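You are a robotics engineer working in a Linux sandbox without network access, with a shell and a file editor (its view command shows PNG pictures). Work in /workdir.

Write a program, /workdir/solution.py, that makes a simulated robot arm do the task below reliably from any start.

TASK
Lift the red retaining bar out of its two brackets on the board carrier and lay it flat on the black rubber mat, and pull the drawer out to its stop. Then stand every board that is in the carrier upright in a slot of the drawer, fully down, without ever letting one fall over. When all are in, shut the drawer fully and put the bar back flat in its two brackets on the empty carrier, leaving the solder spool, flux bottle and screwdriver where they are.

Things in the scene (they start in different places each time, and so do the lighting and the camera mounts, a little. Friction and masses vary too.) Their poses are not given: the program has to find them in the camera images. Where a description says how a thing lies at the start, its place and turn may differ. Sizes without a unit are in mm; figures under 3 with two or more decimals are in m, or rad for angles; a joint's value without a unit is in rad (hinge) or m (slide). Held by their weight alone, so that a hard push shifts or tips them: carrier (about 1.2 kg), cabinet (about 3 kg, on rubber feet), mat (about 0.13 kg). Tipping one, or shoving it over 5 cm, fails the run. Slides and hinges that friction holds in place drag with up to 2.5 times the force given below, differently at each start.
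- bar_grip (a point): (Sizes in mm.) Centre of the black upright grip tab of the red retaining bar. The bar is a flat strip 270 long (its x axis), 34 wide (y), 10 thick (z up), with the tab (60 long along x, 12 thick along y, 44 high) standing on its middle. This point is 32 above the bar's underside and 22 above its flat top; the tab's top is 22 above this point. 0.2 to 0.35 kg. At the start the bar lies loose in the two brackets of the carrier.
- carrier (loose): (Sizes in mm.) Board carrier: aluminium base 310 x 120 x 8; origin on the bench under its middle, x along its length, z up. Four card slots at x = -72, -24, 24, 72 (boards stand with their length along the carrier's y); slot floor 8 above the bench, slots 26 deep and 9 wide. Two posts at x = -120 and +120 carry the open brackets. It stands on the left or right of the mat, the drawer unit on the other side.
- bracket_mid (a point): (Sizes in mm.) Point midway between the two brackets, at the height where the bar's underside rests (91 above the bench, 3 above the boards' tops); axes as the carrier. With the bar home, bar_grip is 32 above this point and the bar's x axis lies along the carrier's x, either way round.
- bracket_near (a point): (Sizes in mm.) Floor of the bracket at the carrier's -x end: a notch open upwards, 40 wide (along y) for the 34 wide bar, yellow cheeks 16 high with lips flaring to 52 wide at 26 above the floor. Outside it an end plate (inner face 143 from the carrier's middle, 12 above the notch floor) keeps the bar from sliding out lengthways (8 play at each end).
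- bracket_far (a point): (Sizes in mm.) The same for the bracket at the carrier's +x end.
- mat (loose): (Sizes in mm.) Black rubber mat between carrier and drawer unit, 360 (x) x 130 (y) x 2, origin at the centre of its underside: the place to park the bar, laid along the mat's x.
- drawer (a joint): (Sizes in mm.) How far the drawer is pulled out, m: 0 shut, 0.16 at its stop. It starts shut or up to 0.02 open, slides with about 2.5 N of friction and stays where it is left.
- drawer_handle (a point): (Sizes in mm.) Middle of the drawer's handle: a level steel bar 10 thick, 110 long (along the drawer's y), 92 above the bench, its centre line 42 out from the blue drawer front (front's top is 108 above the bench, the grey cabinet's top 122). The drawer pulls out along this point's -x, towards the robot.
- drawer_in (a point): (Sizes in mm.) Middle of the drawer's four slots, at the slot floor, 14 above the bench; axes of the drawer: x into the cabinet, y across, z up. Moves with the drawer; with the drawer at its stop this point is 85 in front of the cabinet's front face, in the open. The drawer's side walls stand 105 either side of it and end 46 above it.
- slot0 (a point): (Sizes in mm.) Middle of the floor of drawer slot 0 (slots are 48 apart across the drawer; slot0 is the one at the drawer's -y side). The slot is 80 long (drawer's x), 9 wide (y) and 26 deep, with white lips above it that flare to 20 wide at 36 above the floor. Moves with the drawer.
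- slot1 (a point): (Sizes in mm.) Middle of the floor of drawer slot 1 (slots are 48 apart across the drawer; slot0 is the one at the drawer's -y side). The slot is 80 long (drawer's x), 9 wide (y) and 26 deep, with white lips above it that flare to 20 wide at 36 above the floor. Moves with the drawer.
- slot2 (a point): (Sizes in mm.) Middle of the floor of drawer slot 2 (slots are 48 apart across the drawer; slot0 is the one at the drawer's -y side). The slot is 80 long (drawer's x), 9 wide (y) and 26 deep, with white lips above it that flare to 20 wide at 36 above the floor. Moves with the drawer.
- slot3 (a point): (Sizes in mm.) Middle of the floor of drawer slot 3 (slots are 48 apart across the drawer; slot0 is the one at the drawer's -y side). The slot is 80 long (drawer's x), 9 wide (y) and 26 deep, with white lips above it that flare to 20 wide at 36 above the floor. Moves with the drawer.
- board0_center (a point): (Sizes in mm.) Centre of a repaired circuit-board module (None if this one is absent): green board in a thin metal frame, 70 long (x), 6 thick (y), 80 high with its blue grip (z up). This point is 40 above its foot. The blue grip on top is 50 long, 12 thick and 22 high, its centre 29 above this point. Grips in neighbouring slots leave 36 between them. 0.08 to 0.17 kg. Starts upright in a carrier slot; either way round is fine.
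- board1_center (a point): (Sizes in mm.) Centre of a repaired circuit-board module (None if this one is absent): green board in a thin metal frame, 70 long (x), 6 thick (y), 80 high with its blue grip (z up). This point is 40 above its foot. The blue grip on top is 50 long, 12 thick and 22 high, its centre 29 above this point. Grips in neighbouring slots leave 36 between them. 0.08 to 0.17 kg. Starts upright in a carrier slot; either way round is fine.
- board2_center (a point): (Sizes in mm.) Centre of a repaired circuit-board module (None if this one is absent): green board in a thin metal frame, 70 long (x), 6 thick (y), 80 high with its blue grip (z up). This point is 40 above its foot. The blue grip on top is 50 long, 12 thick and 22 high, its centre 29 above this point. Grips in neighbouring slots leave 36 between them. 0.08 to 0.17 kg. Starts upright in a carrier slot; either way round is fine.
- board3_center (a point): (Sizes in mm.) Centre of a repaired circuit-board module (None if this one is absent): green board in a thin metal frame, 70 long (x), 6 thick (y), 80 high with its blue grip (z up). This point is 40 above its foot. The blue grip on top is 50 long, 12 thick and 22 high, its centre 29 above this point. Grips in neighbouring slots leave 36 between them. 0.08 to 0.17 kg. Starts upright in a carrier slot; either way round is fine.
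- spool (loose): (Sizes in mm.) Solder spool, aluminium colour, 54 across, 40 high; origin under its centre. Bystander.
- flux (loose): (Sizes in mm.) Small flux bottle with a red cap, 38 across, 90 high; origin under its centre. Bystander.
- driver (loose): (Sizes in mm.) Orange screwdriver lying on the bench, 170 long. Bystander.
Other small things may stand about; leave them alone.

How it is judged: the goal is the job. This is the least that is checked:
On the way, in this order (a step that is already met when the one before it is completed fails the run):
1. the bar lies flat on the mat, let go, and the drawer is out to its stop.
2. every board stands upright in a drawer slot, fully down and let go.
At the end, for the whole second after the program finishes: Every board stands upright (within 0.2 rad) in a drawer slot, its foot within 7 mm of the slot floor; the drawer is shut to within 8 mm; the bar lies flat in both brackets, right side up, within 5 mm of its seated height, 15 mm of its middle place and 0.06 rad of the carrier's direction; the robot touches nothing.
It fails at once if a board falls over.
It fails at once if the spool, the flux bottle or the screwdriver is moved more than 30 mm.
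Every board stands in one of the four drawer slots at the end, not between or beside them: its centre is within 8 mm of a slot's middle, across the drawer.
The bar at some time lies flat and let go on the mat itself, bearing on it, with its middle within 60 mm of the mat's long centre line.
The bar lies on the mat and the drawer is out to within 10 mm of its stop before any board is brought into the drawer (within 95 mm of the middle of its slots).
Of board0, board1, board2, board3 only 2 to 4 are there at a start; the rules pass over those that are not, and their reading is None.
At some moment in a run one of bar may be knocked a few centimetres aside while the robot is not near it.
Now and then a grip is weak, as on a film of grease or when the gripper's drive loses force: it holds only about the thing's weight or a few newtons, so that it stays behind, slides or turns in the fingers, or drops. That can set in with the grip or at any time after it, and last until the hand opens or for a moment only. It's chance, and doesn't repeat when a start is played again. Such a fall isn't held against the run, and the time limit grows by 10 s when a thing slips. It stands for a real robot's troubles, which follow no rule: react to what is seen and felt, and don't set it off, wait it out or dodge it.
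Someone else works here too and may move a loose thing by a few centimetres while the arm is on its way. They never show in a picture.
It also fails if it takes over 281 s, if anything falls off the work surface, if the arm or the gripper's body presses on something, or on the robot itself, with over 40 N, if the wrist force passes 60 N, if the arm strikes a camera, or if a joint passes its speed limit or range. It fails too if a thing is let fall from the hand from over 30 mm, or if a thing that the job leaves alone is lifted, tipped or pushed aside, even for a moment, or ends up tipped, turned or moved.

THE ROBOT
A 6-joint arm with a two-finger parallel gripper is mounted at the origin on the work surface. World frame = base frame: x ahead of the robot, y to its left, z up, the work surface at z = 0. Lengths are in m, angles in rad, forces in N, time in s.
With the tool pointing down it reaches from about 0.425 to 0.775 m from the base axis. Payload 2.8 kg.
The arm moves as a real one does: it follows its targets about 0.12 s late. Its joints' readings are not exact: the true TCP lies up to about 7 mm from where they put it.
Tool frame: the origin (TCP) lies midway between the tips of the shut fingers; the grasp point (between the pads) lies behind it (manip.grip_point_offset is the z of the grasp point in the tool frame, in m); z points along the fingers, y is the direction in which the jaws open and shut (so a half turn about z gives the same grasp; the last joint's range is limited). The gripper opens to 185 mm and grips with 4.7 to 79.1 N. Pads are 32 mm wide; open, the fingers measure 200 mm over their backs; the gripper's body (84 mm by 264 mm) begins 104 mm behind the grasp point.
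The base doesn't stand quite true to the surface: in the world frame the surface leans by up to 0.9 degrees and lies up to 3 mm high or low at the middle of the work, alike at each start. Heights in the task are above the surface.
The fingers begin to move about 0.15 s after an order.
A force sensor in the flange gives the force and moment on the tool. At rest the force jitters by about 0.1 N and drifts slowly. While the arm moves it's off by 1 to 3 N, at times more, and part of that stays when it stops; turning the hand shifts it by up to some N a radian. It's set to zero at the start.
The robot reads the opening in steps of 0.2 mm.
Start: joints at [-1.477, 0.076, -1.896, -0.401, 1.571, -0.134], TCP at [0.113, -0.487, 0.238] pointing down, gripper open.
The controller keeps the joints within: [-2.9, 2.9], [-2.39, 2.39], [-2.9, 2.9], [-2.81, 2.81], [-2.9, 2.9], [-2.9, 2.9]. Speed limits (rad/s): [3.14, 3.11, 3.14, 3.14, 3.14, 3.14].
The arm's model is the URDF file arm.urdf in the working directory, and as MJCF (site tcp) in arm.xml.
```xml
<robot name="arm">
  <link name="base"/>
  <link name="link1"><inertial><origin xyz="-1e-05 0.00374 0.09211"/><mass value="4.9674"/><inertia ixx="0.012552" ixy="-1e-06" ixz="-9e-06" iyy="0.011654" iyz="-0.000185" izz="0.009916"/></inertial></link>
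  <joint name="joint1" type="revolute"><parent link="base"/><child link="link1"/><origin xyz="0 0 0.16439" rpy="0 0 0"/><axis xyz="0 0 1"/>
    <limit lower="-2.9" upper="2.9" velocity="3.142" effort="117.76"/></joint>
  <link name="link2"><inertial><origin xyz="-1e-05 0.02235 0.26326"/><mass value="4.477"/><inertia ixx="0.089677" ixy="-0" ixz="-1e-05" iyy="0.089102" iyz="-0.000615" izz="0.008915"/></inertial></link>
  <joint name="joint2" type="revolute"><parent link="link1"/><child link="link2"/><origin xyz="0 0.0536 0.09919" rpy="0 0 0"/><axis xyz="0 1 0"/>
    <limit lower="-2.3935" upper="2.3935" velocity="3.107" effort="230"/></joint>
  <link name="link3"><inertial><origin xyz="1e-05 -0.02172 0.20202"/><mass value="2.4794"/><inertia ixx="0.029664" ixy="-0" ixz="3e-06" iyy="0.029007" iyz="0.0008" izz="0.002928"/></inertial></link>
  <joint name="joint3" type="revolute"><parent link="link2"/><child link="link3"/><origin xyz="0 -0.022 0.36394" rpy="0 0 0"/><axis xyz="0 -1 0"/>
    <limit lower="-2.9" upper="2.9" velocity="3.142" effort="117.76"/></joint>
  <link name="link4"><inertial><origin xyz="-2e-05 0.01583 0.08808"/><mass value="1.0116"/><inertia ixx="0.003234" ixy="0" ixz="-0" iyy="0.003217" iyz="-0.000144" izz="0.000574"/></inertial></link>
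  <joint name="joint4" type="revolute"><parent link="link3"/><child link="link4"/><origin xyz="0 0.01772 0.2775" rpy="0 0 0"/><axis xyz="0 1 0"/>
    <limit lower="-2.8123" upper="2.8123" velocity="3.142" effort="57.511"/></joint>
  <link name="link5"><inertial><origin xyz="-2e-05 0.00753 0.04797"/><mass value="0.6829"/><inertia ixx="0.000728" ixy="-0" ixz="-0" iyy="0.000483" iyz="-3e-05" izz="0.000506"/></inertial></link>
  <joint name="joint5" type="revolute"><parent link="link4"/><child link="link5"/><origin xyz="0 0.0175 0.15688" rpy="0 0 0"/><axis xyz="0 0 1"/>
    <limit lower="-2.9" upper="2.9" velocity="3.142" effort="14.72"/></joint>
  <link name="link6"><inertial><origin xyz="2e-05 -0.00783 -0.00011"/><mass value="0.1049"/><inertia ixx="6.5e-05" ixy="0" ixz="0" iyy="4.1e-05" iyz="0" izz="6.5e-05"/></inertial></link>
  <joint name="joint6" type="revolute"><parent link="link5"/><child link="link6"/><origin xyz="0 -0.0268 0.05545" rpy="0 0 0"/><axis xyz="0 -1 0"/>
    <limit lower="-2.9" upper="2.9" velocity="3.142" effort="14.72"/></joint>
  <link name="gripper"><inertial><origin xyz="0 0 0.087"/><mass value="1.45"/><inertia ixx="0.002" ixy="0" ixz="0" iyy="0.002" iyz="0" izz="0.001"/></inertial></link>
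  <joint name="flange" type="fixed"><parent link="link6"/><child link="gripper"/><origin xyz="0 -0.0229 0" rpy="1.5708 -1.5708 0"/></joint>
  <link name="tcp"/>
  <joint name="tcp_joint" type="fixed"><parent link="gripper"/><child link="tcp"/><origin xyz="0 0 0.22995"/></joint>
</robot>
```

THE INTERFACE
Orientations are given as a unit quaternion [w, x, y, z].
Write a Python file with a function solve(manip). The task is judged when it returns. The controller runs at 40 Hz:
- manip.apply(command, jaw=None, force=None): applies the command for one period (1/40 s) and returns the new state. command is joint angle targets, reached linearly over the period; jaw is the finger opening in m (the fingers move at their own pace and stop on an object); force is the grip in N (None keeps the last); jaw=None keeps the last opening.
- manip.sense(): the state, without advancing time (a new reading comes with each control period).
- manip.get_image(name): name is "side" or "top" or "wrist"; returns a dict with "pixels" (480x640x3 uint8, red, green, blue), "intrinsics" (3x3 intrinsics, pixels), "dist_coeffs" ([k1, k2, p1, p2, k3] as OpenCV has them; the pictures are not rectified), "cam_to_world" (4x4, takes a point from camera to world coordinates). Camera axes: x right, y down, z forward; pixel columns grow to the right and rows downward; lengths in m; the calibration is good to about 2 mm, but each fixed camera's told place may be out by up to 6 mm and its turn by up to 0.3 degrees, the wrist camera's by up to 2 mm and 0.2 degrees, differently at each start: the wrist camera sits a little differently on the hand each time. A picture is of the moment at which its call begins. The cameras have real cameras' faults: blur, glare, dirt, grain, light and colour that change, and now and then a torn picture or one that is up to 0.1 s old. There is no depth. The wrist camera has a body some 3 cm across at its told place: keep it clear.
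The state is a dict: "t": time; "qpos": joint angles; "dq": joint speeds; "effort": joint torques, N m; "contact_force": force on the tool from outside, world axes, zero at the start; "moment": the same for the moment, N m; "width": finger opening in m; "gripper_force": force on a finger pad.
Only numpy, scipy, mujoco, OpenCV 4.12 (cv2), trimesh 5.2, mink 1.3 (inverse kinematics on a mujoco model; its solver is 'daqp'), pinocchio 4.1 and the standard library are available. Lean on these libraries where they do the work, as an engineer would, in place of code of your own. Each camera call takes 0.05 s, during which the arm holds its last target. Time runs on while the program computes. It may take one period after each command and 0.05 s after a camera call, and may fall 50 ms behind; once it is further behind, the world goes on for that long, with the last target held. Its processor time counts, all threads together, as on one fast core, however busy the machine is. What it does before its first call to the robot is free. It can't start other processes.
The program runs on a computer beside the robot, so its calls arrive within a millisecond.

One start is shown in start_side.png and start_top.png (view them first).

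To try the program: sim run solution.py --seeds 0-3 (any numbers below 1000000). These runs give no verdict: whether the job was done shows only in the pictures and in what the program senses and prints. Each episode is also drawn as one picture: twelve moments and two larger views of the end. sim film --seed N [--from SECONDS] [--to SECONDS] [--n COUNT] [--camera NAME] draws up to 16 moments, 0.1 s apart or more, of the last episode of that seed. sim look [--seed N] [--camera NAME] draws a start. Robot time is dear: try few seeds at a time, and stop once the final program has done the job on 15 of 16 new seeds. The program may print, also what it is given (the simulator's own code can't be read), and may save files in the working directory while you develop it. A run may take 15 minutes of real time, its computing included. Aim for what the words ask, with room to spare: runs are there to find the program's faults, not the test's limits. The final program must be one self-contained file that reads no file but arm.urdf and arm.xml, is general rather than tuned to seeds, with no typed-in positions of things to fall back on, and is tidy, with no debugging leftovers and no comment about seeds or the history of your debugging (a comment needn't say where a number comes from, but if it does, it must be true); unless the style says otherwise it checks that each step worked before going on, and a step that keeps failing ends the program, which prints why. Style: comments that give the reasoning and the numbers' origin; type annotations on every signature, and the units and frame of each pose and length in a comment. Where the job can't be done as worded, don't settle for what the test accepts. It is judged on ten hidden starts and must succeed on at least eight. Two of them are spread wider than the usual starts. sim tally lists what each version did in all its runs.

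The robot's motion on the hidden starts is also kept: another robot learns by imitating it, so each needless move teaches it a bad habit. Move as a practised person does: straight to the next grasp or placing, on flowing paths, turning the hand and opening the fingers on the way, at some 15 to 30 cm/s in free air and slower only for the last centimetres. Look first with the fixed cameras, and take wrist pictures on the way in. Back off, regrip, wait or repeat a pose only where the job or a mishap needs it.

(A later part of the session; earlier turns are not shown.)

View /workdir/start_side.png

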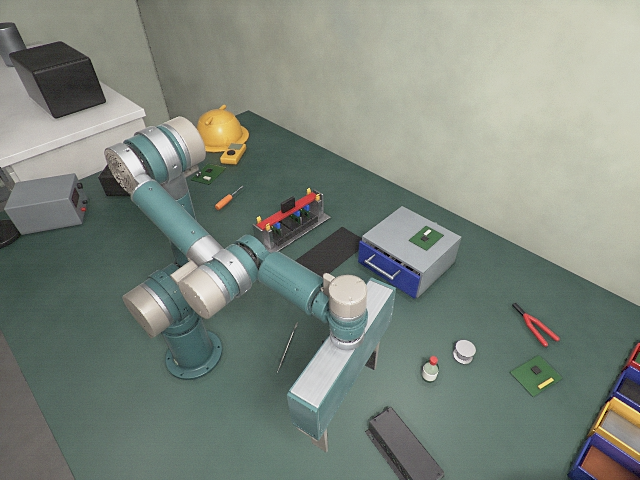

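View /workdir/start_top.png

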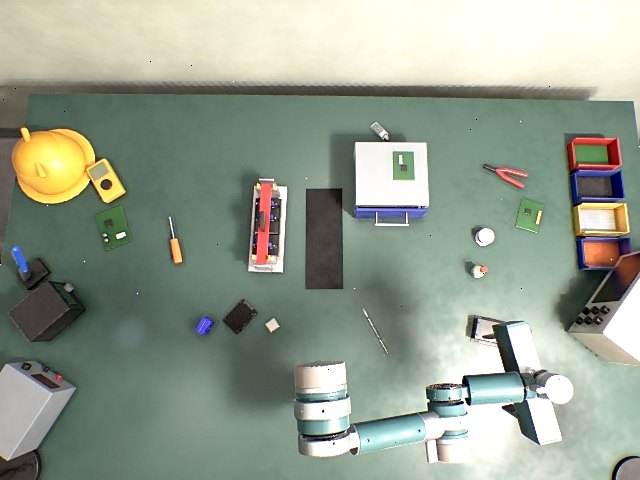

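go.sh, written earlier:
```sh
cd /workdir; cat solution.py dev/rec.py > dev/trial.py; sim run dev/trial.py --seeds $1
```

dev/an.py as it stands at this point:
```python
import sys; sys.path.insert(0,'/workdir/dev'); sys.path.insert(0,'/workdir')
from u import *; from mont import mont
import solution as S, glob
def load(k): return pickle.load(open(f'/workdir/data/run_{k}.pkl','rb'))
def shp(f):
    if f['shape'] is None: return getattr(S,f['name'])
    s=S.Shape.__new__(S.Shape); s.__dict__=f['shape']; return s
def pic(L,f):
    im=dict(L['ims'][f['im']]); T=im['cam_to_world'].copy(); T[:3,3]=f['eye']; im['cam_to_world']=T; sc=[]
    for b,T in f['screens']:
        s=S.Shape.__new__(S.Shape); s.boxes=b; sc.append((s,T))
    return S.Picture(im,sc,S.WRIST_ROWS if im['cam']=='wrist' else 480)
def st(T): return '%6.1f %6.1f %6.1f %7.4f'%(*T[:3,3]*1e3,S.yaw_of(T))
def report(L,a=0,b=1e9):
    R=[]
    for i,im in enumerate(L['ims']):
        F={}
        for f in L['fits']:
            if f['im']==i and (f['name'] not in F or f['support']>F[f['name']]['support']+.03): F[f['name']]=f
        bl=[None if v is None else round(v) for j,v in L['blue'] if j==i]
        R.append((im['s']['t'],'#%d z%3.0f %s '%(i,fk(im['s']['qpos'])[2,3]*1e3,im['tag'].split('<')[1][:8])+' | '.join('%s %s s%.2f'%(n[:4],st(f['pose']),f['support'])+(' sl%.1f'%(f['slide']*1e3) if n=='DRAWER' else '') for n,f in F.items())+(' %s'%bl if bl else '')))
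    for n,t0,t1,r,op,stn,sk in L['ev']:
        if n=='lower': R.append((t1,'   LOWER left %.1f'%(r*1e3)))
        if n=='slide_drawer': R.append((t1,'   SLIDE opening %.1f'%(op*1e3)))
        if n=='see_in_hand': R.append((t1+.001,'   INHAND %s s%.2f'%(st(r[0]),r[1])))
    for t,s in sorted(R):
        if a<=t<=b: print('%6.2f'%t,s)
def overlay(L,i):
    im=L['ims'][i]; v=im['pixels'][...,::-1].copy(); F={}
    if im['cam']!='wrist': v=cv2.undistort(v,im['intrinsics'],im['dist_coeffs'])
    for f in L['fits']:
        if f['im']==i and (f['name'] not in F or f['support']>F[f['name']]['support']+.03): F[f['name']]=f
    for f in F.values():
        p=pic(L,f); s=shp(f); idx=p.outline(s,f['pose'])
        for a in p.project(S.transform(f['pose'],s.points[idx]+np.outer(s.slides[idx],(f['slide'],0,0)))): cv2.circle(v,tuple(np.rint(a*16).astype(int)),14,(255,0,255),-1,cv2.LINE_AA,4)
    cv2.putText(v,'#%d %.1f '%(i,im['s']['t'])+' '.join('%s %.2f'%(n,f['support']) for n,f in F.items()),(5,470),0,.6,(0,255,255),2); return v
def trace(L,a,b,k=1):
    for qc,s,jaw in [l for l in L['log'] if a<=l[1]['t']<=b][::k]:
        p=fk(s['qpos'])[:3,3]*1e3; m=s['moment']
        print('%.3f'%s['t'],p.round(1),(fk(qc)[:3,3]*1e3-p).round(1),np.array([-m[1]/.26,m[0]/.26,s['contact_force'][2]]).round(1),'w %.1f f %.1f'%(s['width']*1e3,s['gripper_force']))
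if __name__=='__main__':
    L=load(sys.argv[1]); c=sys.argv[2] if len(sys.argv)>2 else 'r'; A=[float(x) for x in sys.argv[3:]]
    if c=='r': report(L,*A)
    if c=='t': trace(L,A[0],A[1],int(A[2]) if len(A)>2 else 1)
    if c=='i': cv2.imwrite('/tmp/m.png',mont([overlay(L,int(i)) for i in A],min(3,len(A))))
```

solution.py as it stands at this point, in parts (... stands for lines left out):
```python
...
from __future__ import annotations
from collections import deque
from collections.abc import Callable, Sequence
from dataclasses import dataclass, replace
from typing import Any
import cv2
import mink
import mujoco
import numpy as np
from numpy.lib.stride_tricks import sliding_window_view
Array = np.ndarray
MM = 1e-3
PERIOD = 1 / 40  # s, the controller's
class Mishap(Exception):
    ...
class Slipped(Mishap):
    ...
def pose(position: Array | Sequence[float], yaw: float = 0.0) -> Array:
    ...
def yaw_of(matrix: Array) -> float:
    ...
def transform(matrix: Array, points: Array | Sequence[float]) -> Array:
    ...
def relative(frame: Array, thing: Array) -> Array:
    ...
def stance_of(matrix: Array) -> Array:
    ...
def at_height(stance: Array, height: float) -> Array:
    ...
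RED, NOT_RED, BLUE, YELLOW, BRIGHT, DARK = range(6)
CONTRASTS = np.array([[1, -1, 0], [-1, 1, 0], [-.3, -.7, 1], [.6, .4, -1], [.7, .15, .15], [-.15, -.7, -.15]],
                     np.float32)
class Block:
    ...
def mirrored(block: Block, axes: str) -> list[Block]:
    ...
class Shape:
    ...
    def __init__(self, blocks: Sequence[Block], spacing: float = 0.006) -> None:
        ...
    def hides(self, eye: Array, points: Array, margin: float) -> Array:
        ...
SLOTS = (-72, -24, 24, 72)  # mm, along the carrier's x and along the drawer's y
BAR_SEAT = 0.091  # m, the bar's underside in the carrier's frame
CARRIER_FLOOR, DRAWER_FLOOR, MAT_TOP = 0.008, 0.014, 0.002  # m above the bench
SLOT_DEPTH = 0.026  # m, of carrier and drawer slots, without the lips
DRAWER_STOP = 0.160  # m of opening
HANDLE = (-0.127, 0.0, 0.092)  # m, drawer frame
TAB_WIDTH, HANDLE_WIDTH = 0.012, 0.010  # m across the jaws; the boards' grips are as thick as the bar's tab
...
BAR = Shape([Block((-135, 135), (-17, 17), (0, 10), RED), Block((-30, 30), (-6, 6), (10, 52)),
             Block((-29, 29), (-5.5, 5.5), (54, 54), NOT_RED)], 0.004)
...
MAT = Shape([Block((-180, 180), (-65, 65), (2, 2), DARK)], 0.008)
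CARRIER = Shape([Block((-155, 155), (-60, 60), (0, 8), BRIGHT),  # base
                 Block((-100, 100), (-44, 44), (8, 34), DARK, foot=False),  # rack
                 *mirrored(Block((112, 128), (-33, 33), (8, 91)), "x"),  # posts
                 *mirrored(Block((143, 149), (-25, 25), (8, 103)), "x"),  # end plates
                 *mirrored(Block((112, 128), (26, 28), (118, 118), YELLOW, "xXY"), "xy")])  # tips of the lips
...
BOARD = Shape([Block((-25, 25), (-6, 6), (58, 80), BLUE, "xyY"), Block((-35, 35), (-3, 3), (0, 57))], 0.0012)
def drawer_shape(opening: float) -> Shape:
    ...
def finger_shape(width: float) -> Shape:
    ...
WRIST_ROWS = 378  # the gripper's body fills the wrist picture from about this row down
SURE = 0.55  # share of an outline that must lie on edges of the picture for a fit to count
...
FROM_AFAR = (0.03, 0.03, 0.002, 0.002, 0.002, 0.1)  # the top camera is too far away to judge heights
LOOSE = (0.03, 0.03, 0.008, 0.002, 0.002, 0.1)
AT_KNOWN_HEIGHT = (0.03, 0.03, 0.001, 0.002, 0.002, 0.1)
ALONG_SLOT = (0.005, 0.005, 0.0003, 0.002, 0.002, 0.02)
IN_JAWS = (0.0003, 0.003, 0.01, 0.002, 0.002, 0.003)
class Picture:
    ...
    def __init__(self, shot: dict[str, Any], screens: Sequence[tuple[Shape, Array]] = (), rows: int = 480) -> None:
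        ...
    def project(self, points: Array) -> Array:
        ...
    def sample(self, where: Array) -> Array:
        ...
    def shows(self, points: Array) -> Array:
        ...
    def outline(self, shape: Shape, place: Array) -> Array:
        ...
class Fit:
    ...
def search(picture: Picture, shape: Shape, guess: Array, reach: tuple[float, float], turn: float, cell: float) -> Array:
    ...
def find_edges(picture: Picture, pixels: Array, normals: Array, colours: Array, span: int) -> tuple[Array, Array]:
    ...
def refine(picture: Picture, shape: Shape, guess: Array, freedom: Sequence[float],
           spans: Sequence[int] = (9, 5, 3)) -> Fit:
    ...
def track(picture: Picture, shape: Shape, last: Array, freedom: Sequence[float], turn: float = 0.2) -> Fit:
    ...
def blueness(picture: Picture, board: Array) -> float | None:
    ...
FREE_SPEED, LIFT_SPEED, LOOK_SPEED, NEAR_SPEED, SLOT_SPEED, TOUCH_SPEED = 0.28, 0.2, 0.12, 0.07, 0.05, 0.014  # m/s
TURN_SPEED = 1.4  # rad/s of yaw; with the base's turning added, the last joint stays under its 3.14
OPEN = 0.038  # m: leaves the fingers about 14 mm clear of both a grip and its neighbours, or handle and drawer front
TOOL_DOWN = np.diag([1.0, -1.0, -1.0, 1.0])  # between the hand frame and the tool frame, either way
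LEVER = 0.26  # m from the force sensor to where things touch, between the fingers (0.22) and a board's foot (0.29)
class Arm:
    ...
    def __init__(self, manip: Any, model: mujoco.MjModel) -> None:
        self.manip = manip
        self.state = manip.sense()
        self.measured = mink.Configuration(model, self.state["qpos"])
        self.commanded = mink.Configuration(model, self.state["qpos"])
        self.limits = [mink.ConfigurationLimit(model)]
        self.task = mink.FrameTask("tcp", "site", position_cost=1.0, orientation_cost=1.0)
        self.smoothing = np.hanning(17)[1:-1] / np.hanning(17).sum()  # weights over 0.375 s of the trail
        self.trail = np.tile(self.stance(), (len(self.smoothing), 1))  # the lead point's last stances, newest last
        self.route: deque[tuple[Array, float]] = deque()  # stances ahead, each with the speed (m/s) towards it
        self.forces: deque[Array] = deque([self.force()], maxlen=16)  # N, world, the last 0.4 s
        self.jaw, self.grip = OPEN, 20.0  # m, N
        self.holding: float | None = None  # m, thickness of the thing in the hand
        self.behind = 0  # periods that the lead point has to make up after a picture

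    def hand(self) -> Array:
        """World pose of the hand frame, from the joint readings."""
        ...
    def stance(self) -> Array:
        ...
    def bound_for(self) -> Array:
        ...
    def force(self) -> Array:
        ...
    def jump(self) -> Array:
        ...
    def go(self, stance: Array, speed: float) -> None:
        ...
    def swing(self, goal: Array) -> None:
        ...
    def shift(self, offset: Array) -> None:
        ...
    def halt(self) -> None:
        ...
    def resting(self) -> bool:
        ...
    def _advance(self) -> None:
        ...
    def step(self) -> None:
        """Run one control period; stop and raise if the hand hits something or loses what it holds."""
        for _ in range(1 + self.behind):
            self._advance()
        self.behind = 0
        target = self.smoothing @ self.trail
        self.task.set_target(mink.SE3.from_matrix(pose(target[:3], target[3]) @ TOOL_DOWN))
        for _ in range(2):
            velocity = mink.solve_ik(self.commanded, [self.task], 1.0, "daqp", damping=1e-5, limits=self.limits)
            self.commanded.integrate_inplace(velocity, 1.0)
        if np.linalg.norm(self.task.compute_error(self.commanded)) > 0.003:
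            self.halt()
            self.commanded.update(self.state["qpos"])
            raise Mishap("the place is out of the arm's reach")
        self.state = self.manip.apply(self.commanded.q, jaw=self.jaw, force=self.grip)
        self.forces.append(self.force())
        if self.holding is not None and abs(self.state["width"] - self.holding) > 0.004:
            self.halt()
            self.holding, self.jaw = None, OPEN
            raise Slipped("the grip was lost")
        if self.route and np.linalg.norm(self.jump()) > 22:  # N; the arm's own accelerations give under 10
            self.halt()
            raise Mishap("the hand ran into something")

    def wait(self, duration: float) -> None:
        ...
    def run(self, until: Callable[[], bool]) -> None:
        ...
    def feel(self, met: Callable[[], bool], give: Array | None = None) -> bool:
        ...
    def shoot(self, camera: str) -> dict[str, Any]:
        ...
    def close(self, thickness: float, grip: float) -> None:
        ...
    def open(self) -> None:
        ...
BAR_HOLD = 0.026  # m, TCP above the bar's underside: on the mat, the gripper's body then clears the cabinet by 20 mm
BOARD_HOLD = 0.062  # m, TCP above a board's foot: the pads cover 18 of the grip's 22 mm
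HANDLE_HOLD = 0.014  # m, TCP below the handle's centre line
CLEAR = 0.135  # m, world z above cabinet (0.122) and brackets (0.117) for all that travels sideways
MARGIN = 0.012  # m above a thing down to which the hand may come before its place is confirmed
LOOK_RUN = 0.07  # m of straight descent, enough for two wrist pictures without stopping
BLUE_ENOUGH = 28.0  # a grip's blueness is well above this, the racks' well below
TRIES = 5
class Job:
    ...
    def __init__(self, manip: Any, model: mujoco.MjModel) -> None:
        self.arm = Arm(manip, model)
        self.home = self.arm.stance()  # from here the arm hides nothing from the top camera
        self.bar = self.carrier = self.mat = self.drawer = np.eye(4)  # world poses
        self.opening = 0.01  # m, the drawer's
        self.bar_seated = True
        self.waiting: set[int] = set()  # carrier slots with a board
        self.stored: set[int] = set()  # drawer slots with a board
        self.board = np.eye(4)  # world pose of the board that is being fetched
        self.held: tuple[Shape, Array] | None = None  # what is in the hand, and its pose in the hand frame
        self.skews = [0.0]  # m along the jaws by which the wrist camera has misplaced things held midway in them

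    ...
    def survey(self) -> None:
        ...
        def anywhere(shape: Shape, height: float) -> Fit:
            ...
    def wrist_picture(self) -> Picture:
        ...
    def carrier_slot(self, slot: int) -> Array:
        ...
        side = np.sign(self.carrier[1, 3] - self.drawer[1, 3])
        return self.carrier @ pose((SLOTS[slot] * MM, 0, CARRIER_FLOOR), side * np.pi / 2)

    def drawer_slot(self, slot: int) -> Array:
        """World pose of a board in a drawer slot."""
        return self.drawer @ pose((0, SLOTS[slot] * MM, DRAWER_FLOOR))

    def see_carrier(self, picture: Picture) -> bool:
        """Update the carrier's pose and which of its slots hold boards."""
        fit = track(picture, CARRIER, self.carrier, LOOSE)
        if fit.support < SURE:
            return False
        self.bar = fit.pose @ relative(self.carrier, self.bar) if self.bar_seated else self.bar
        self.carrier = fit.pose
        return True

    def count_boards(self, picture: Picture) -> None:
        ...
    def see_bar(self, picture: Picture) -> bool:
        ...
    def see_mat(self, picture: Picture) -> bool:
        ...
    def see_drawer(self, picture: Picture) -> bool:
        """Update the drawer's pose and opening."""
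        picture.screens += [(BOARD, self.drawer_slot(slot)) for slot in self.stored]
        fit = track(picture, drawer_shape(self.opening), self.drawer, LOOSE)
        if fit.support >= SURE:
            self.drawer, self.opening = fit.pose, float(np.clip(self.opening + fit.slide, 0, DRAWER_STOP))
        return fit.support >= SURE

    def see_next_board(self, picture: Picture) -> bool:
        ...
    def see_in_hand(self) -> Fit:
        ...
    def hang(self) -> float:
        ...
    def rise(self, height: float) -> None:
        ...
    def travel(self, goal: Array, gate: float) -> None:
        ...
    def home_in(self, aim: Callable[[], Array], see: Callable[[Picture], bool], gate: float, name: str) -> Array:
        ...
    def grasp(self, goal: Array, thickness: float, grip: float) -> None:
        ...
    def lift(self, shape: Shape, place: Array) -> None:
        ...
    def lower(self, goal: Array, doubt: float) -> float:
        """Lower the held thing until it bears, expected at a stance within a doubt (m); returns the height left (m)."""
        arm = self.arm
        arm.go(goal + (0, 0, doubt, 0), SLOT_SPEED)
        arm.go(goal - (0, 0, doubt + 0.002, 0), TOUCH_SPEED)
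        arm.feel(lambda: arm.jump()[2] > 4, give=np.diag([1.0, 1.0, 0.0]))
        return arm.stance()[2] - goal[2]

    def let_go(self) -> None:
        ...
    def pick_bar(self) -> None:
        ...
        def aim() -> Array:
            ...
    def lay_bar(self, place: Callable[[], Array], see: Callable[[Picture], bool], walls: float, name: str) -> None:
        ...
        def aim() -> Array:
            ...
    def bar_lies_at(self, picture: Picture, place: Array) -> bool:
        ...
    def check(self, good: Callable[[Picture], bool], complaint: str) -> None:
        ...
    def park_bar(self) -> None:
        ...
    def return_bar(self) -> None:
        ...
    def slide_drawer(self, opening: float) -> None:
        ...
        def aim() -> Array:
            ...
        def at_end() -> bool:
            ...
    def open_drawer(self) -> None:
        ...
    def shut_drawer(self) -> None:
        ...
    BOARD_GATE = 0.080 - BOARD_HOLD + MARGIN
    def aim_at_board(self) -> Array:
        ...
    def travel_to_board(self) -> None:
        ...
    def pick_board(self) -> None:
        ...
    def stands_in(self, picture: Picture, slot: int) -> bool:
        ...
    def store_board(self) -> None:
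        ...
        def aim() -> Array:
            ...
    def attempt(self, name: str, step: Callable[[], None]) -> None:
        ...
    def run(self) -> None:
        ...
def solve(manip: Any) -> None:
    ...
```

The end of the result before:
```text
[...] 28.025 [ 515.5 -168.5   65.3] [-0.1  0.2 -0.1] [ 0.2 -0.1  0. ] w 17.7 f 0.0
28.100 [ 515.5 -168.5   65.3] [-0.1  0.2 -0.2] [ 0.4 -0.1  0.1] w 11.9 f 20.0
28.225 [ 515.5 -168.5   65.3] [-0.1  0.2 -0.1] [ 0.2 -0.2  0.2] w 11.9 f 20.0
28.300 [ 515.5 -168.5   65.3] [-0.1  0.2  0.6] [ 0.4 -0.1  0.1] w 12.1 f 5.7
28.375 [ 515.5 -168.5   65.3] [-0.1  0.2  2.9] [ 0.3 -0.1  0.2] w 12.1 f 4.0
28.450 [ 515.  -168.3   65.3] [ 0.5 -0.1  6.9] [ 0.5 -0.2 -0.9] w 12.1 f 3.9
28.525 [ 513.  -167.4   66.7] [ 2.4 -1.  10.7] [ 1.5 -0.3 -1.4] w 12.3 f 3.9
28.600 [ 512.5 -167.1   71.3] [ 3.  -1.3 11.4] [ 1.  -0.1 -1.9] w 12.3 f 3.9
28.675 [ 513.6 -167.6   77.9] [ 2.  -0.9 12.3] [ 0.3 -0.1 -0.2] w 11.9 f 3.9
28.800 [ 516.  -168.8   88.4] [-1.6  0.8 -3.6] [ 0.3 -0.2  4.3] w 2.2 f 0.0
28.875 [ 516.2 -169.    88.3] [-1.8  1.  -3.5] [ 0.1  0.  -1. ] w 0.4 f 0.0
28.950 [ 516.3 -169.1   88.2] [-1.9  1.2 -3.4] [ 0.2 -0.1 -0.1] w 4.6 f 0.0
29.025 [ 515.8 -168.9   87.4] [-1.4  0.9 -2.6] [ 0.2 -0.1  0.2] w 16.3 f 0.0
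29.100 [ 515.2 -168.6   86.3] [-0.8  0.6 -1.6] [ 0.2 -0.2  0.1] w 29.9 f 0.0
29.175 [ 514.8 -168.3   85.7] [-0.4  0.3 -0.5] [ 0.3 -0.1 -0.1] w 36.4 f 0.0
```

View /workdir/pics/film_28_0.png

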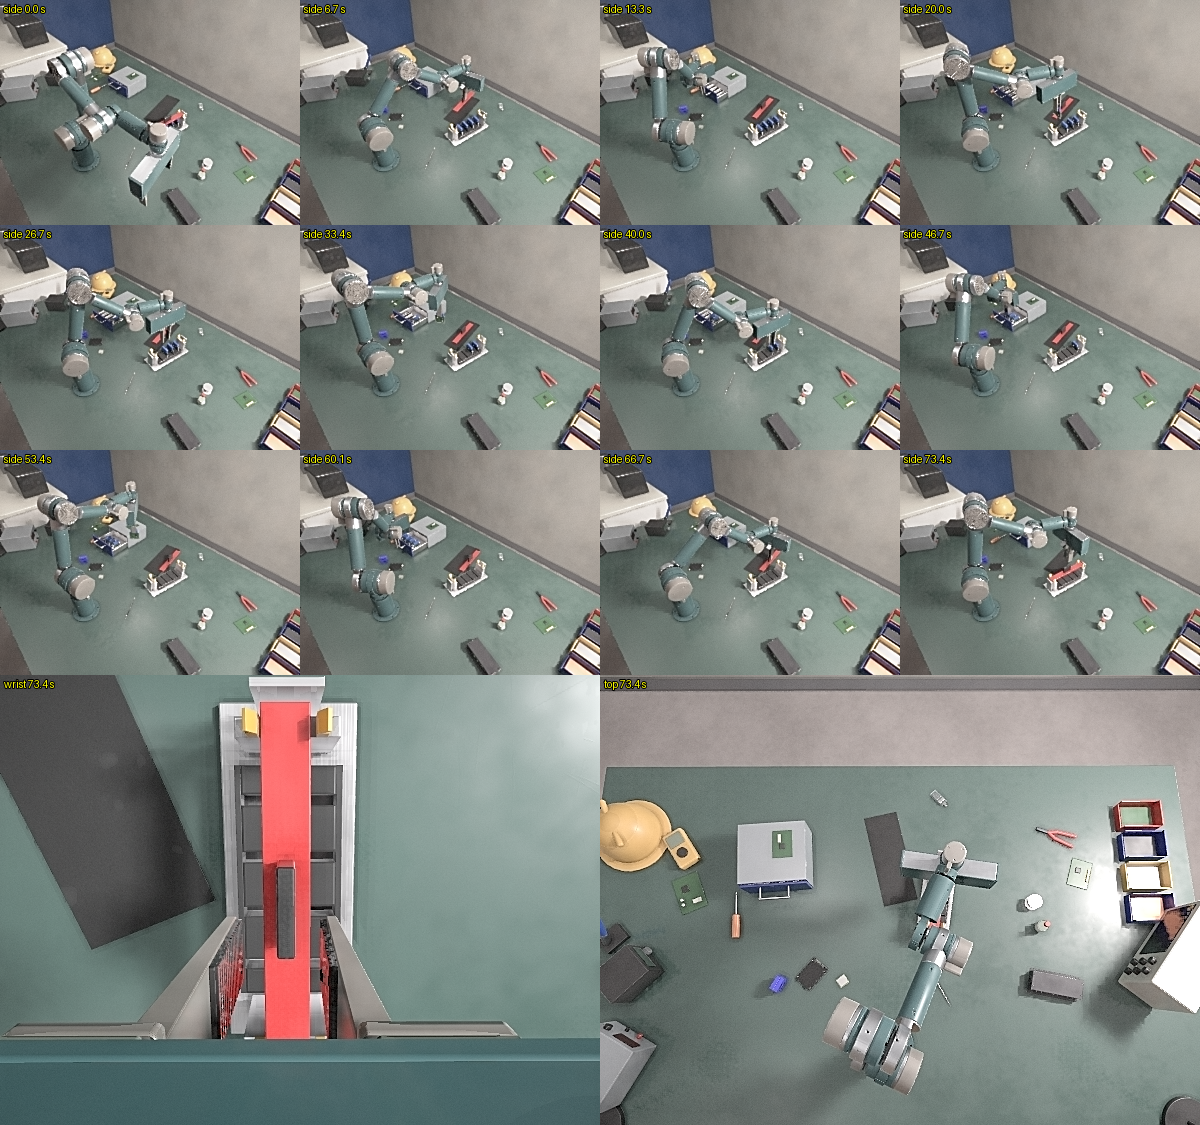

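```bash
cd /workdir; python dev/an.py 2364031 i 11 12 13 16 18 38 45 46 50; cat > /tmp/h.py <<'E'
exec(open('/workdir/dev/an.py').read().split("if __name__")[0])
from scipy.signal import lfilter
for key in sys.argv[1:]:
  L=load(key); log=L['log']
  t=np.array([l[1]['t'] for l in log]); qc=np.array([l[0] for l in log]); q=np.array([l[1]['qpos'] for l in log])
  T=np.arange(t[0],t[-1]+.01,.025); idx=np.searchsorted(t,T+1e-6)-1; C=qc[idx]; at=np.rint((t-t[0])/.025).astype(int); ok=at<len(T)
  for j in (0,1,2,3,5):
    c=C[:,j]; v=np.r_[0,np.diff(c)]/.025
    sg=np.zeros(len(c)); s=0
    for i in range(len(c)):
        s=np.clip(s+v[i]*.025/.001,-1,1); sg[i]=s
    sh=lambda x,n:np.r_[np.full(n,x[0]),x[:len(x)-n]]
    X=[sh(v,n)*.025 for n in range(24)]
    y=(q[:,j]-qc[:,j])[ok]
    def fit(X):
        A=np.array(X).T[at[ok]]; w=np.linalg.lstsq(A,y,rcond=None)[0]; return w,(y-A@w).std()*1e3
    w0,r0=fit(X); best=None
    for tau in (.1,.2,.3,.45,.7,1,1.5,3):
        a=np.exp(-.025/tau); hp=sg-lfilter([1-a],[1,-a],sg); w,r=fit(X+[sh(hp,4),sh(sg,4)])
        if best is None or r<best[0]: best=(r,tau,w[-2:]*1e3,-w[:24].sum()*.025)
    print(key,j,'lin %.2f'%r0,'fric %.2f tau %.2f'%best[:2],best[2],'lag %.3f'%best[3])
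E
python /tmp/h.py 2364031
```

View /tmp/m.png

```text
2364031 0 lin 1.91 fric 1.72 tau 3.00 [-1.9702  0.1367] lag 0.119
2364031 1 lin 2.27 fric 2.14 tau 0.70 [-1.3443 -0.5116] lag 0.119
2364031 2 lin 2.43 fric 2.02 tau 1.00 [-2.3291  0.1509] lag 0.122
2364031 3 lin 2.28 fric 1.87 tau 1.50 [-2.6399  0.5038] lag 0.113
2364031 5 lin 1.48 fric 1.18 tau 3.00 [-1.364   0.1336] lag 0.113
```

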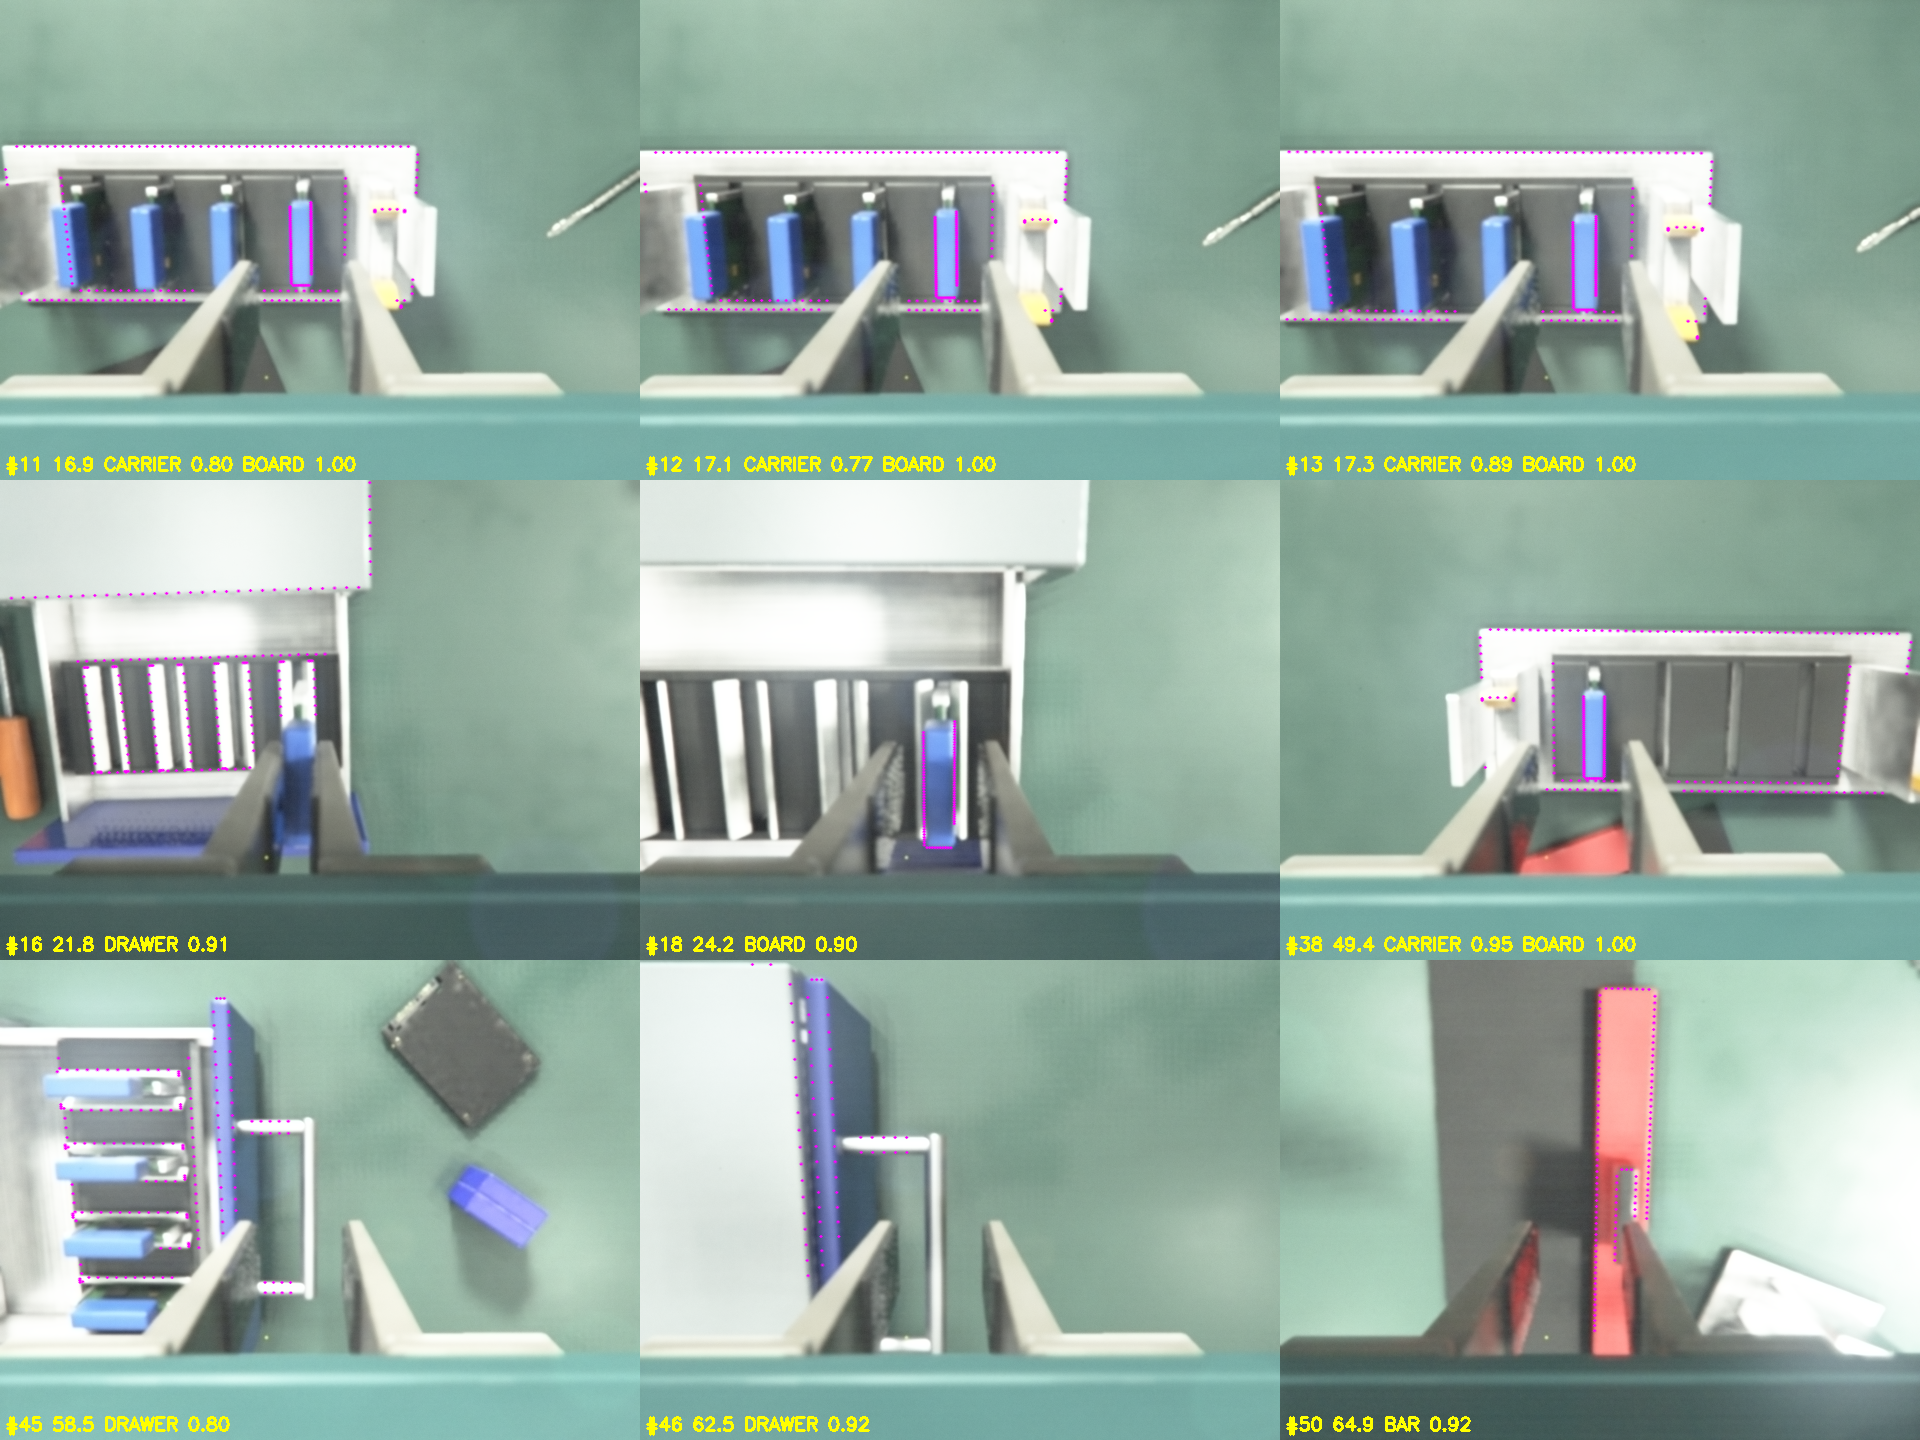

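```bash
cd /workdir; python - <<'E'
exec(open('/workdir/dev/an.py').read().split("if __name__")[0])
L=load(2364031); log=L['log']
for a,b in((31.2,32.3),(50.8,51.9)):
  k=[l for l in log if a<l[1]['t']<b]; q0=k[0][0]
  for qc,s,_ in k[::2]: print('%.3f'%s['t'],((qc-q0)[1:4]*1e3).round(1),((s['qpos']-q0)[1:4]*1e3).round(1),s['effort'][1:4].round(1))
  print()
E
sed -i 's/y=(q\[:,j\]-qc\[:,j\])\[ok\]/sp=np.convolve(np.abs(np.r_[np.zeros((1,6)),np.diff(C,axis=0)]).max(1)\/.025,np.ones(10)\/10)[:len(T)]; ok=ok\&(sp[np.minimum(at,len(T)-1)]<.25); y=(q[:,j]-qc[:,j])[ok]/' /tmp/h.py; python /tmp/h.py 2364031
```

```text
31.225 [0. 0. 0.] [ 0.   0.3 -0.1] [-21.7   6.4  -8. ]
31.275 [0. 0. 0.] [ 0.1  0.2 -0.1] [-21.7   6.4  -8.1]
31.375 [-0.1  0.   0.2] [ 0.   0.2 -0.1] [-21.8   6.2  -8.1]
31.425 [-1.   0.3  1.3] [ 0.   0.2 -0.1] [-22.6   6.3  -8. ]
31.475 [-3.4  1.2  4.7] [ 0.   0.2 -0.1] [-26.4   6.7  -7.2]
31.525 [-8.1  2.9 10.9] [ 0.   0.2 -0.1] [-36.1   8.1  -4.9]
31.575 [-14.8   5.4  20.2] [-0.4  0.2  0.6] [-46.8  11.   -2.3]
31.625 [-23.1   8.5  31.6] [-3.3  0.2  6.8] [-49.2  15.6  -2.8]
31.675 [-32.   12.1  44.1] [-9.2  0.4 15.6] [-47.1  20.7  -2.1]
31.725 [-41.   15.8  56.8] [-17.6   2.1  27.3] [-44.4  22.1  -2.6]
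31.775 [-49.8  19.7  69.6] [-27.3   5.8  40. ] [-41.3  21.6  -2.9]
31.825 [-64.4  26.5  90.9] [-37.3  10.5  52.9] [-39.6  21.   -2.7]
31.925 [-84.4  36.5 120.9] [-57.9  21.1  80.3] [-39.6  20.8  -1.8]
31.975 [-101.9   46.1  148. ] [-68.2  26.6  96.7] [-48.9  22.8  -2.3]
32.025 [-122.2   58.2  180.4] [-81.4  33.4 118.7] [-50.6  24.4  -2.5]
32.075 [-143.6   72.4  216. ] [-97.8  42.2 145.1] [-49.7  25.3  -2.4]
32.125 [-164.8   88.   252.8] [-116.9   53.5  175.7] [-46.6  25.5  -2.3]
32.175 [-185.1  104.6  289.7] [-137.7   67.   209.3] [-42.5  25.2  -2.3]
32.225 [-204.5  122.2  326.7] [-159.    82.2  244.5] [-39.   25.   -2.2]
32.275 [-222.9  140.7  363.6] [-179.9   98.6  280.7] [-37.   25.   -2.2]

50.825 [0. 0. 0.] [ 0.1  0.2 -0.1] [-27.5   8.6  -8.1]
50.925 [-0.1  0.   0.1] [ 0.   0.2 -0.1] [-27.6   8.5  -8.1]
50.975 [-0.8  0.3  1.1] [ 0.1  0.2 -0.1] [-28.2   8.5  -8. ]
51.025 [-2.6  1.   3.7] [ 0.   0.2 -0.1] [-31.1   8.9  -7.3]
51.075 [-6.2  2.5  8.7] [ 0.   0.2 -0.1] [-38.5  10.2  -5.5]
51.125 [-11.4   4.7  16.1] [-0.   0.2 -0. ] [-50.1  12.7  -2.3]
51.175 [-17.7   7.4  25.2] [-1.6  0.1  4.3] [-54.5  16.7  -2.8]
51.225 [-24.6  10.6  35.1] [-5.8  0.1 11.6] [-53.5  22.3  -2.5]
51.275 [-31.4  13.9  45.3] [-12.1   0.9  21.2] [-51.5  24.9  -3. ]
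51.325 [-38.3  17.3  55.5] [-19.6   3.8  31.5] [-48.8  24.4  -3.1]
51.375 [-45.4  21.1  66.5] [-27.6   8.2  41.8] [-46.9  23.4  -2.9]
51.475 [-64.8  32.1  96.9] [-44.3  18.3  65.4] [-40.9  21.9  -3.5]
51.525 [-78.3  40.7 119. ] [-52.4  23.4  77. ] [-53.1  24.5  -2.1]
51.575 [-93.9  51.5 145.4] [-62.3  29.4  95. ] [-56.1  26.2  -2.8]
51.625 [-110.5   64.3  174.8] [-74.9  37.3 116.8] [-55.4  27.1  -2.7]
51.675 [-126.8   78.4  205.3] [-89.6  47.4 141.8] [-52.7  27.2  -2.6]
51.725 [-142.6   93.6  236.2] [-105.8   59.6  169.5] [-49.2  26.8  -2.6]
51.775 [-157.6  109.7  267.3] [-122.3   73.5  198.7] [-46.3  26.4  -2.5]
51.825 [-171.8  126.8  298.7] [-138.5   88.5  228.9] [-44.7  26.4  -2.4]
51.875 [-185.5  144.8  330.3] [-154.   104.4  259.7] [-44.   26.6  -2.4]

2364031 0 lin 0.97 fric 0.93 tau 3.00 [-0.4824 -0.0825] lag 0.117
2364031 1 lin 1.21 fric 1.11 tau 1.00 [-1.2332  0.5521] lag 0.124
2364031 2 lin 1.48 fric 1.22 tau 0.70 [-2.0366  0.5425] lag 0.129
2364031 3 lin 1.52 fric 0.91 tau 0.45 [-3.0267  0.6146] lag 0.116
2364031 5 lin 0.51 fric 0.47 tau 0.30 [-0.6106 -0.04  ] lag 0.124
```

```bash
cd /workdir; python - <<'E'
s=open('solution.py').read()
def rep(a,b):
    global s
    assert s.count(a)==1,(s.count(a),a); s=s.replace(a,b)
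rep('''(0.29)

''','''(0.29)
# Friction makes a joint that reverses start late, which bends a straight lift by 3 mm, until the joint's own
# controller has caught up. So its target gets a fading lead. Size and fading were fitted to logged joint readings.
FRICTION_LEAD = np.array([0.5, 1.5, 3.2, 2.8, 0.0, 0.5]) * 1e-3  # rad
FRICTION_FADE = 0.6  # s

''')
rep('''        self.behind = 0  # periods that the lead point has to make up after a picture
''','''        self.behind = 0  # periods that the lead point has to make up after a picture
        self.heading = np.zeros(6)  # -1 to 1, the way each joint last turned
        self.caught_up = np.zeros(6)  # the same, delayed as the joints' controllers take up the friction
''')
rep('''        for _ in range(2):
            velocity''','''        before = self.commanded.q
        for _ in range(2):
            velocity''')
rep('''        self.state = self.manip.apply(self.commanded.q, jaw=self.jaw, force=self.grip)
''','''        self.heading = np.clip(self.heading + (self.commanded.q - before) / 0.0005, -1, 1)  # flips within 1 mrad
        self.caught_up += (self.heading - self.caught_up) * PERIOD / FRICTION_FADE
        command = self.commanded.q + FRICTION_LEAD * (self.heading - self.caught_up)
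        self.state = self.manip.apply(command, jaw=self.jaw, force=self.grip)
''')
rep('''        fit = track(picture, CARRIER, self.carrier, LOOSE)
        if fit.support < SURE:
            return False
        self.bar = fit.pose @ relative(self.carrier, self.bar) if self.bar_seated else self.bar
        self.carrier = fit.pose
        return True
''','''        screens = picture.screens
        picture.screens = screens + [(BOARD, self.carrier_slot(slot)) for slot in self.waiting]
        fit = track(picture, CARRIER, self.carrier, LOOSE)
        picture.screens = screens
        if fit.support >= SURE:
            self.carrier = self.steadied("carrier", fit.pose)
        return fit.support >= SURE
''')
rep('''            self.drawer, self.opening = fit.pose, float(np.clip(self.opening + fit.slide, 0, DRAWER_STOP))
''','''            self.drawer = self.steadied("drawer", fit.pose)
            self.opening = float(np.clip(self.opening + fit.slide, 0, DRAWER_STOP))
''')
rep('''    def see_carrier(self''','''    def steadied(self, name: str, place: Array) -> Array:
        """A thing's world pose with the median of its recent heights: on the way down, a late picture errs in height."""
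        self.heights[name].append(place[2, 3])
        return pose((0, 0, np.median(self.heights[name][-5:]) - place[2, 3])) @ place

    def see_carrier(self''')
rep('''        self.skews = [0.0]''','''        self.heights: dict[str, list[float]] = {"carrier": [], "drawer": []}  # m, world z as the wrist camera saw it
        self.skews = [0.0]''')
rep("arm.go(goal - (0, 0, doubt + 0.002, 0), TOUCH_SPEED)","arm.go(goal - (0, 0, doubt + 0.004, 0), TOUCH_SPEED)")
open('solution.py','w').write(s)
E
bash dev/go.sh 1-6
```

```text
seed 1: ran (59.37 s, 1.02 s of it while the program computed)
  peaks (forces smoothed over 0.04 s; joint_speed as a share of its limit): {'wrist_N': 20.35, 'joint_speed': 0.51}; upsets: ['bar knocked at 39.9 s']
  printed:
    Done: 3 boards stored, drawer shut, bar back in its brackets.
    saved 2188933
seed 2: ran (58.11 s, 0.58 s of it while the program computed)
  peaks (forces smoothed over 0.04 s; joint_speed as a share of its limit): {'wrist_N': 19.7, 'joint_speed': 0.59}; upsets: ['mat was moved 19 mm at 5.4 s', 'bar knocked at 47.3 s']
  printed:
    21.3 s, store a board: the board is caught 26 mm above the slot's floor
    Done: 3 boards stored, drawer shut, bar back in its brackets.
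    saved 2303217
seed 3: ran (64.41 s, 1.08 s of it while the program computed)
  peaks (forces smoothed over 0.04 s; joint_speed as a share of its limit): {'wrist_N': 18.35, 'joint_speed': 0.6}; upsets: ['mat was moved 25 mm at 2.7 s', 'bar knocked at 39.0 s']
  printed:
    Done: 4 boards stored, drawer shut, bar back in its brackets.
    saved 2433513
seed 4: ran (52.93 s, 0.81 s of it while the program computed)
  peaks (forces smoothed over 0.04 s; joint_speed as a share of its limit): {'wrist_N': 11.79, 'joint_speed': 0.55}
  printed:
    28.8 s, store a board: the grip was lost
    Done: 2 boards stored, drawer shut, bar back in its brackets.
    saved 2199488
seed 5: ran (46.05 s, 0.07 s of it while the program computed)
  peaks (forces smoothed over 0.04 s; joint_speed as a share of its limit): {'wrist_N': 19.55, 'joint_speed': 0.58}; upsets: ['bar knocked at 22.8 s']
  printed:
    Done: 2 boards stored, drawer shut, bar back in its brackets.
    saved 2288482
seed 6: ran (58.57 s, 0.12 s of it while the program computed)
  peaks (forces smoothed over 0.04 s; joint_speed as a share of its limit): {'wrist_N': 17.96, 'joint_speed': 0.49}; upsets: ['bar knocked at 8.6 s']
  printed:
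    Done: 3 boards stored, drawer shut, bar back in its brackets.
    saved 2560144
seed 1 drawn, picture: /workdir/pics/film_34_1.png
seed 2 drawn, picture: /workdir/pics/film_34_2.png
seed 3 drawn, picture: /workdir/pics/film_34_3.png
seed 4 drawn, picture: /workdir/pics/film_34_4.png
seed 5 drawn, picture: /workdir/pics/film_34_5.png
seed 6 drawn, picture: /workdir/pics/film_34_6.png
6 run
```

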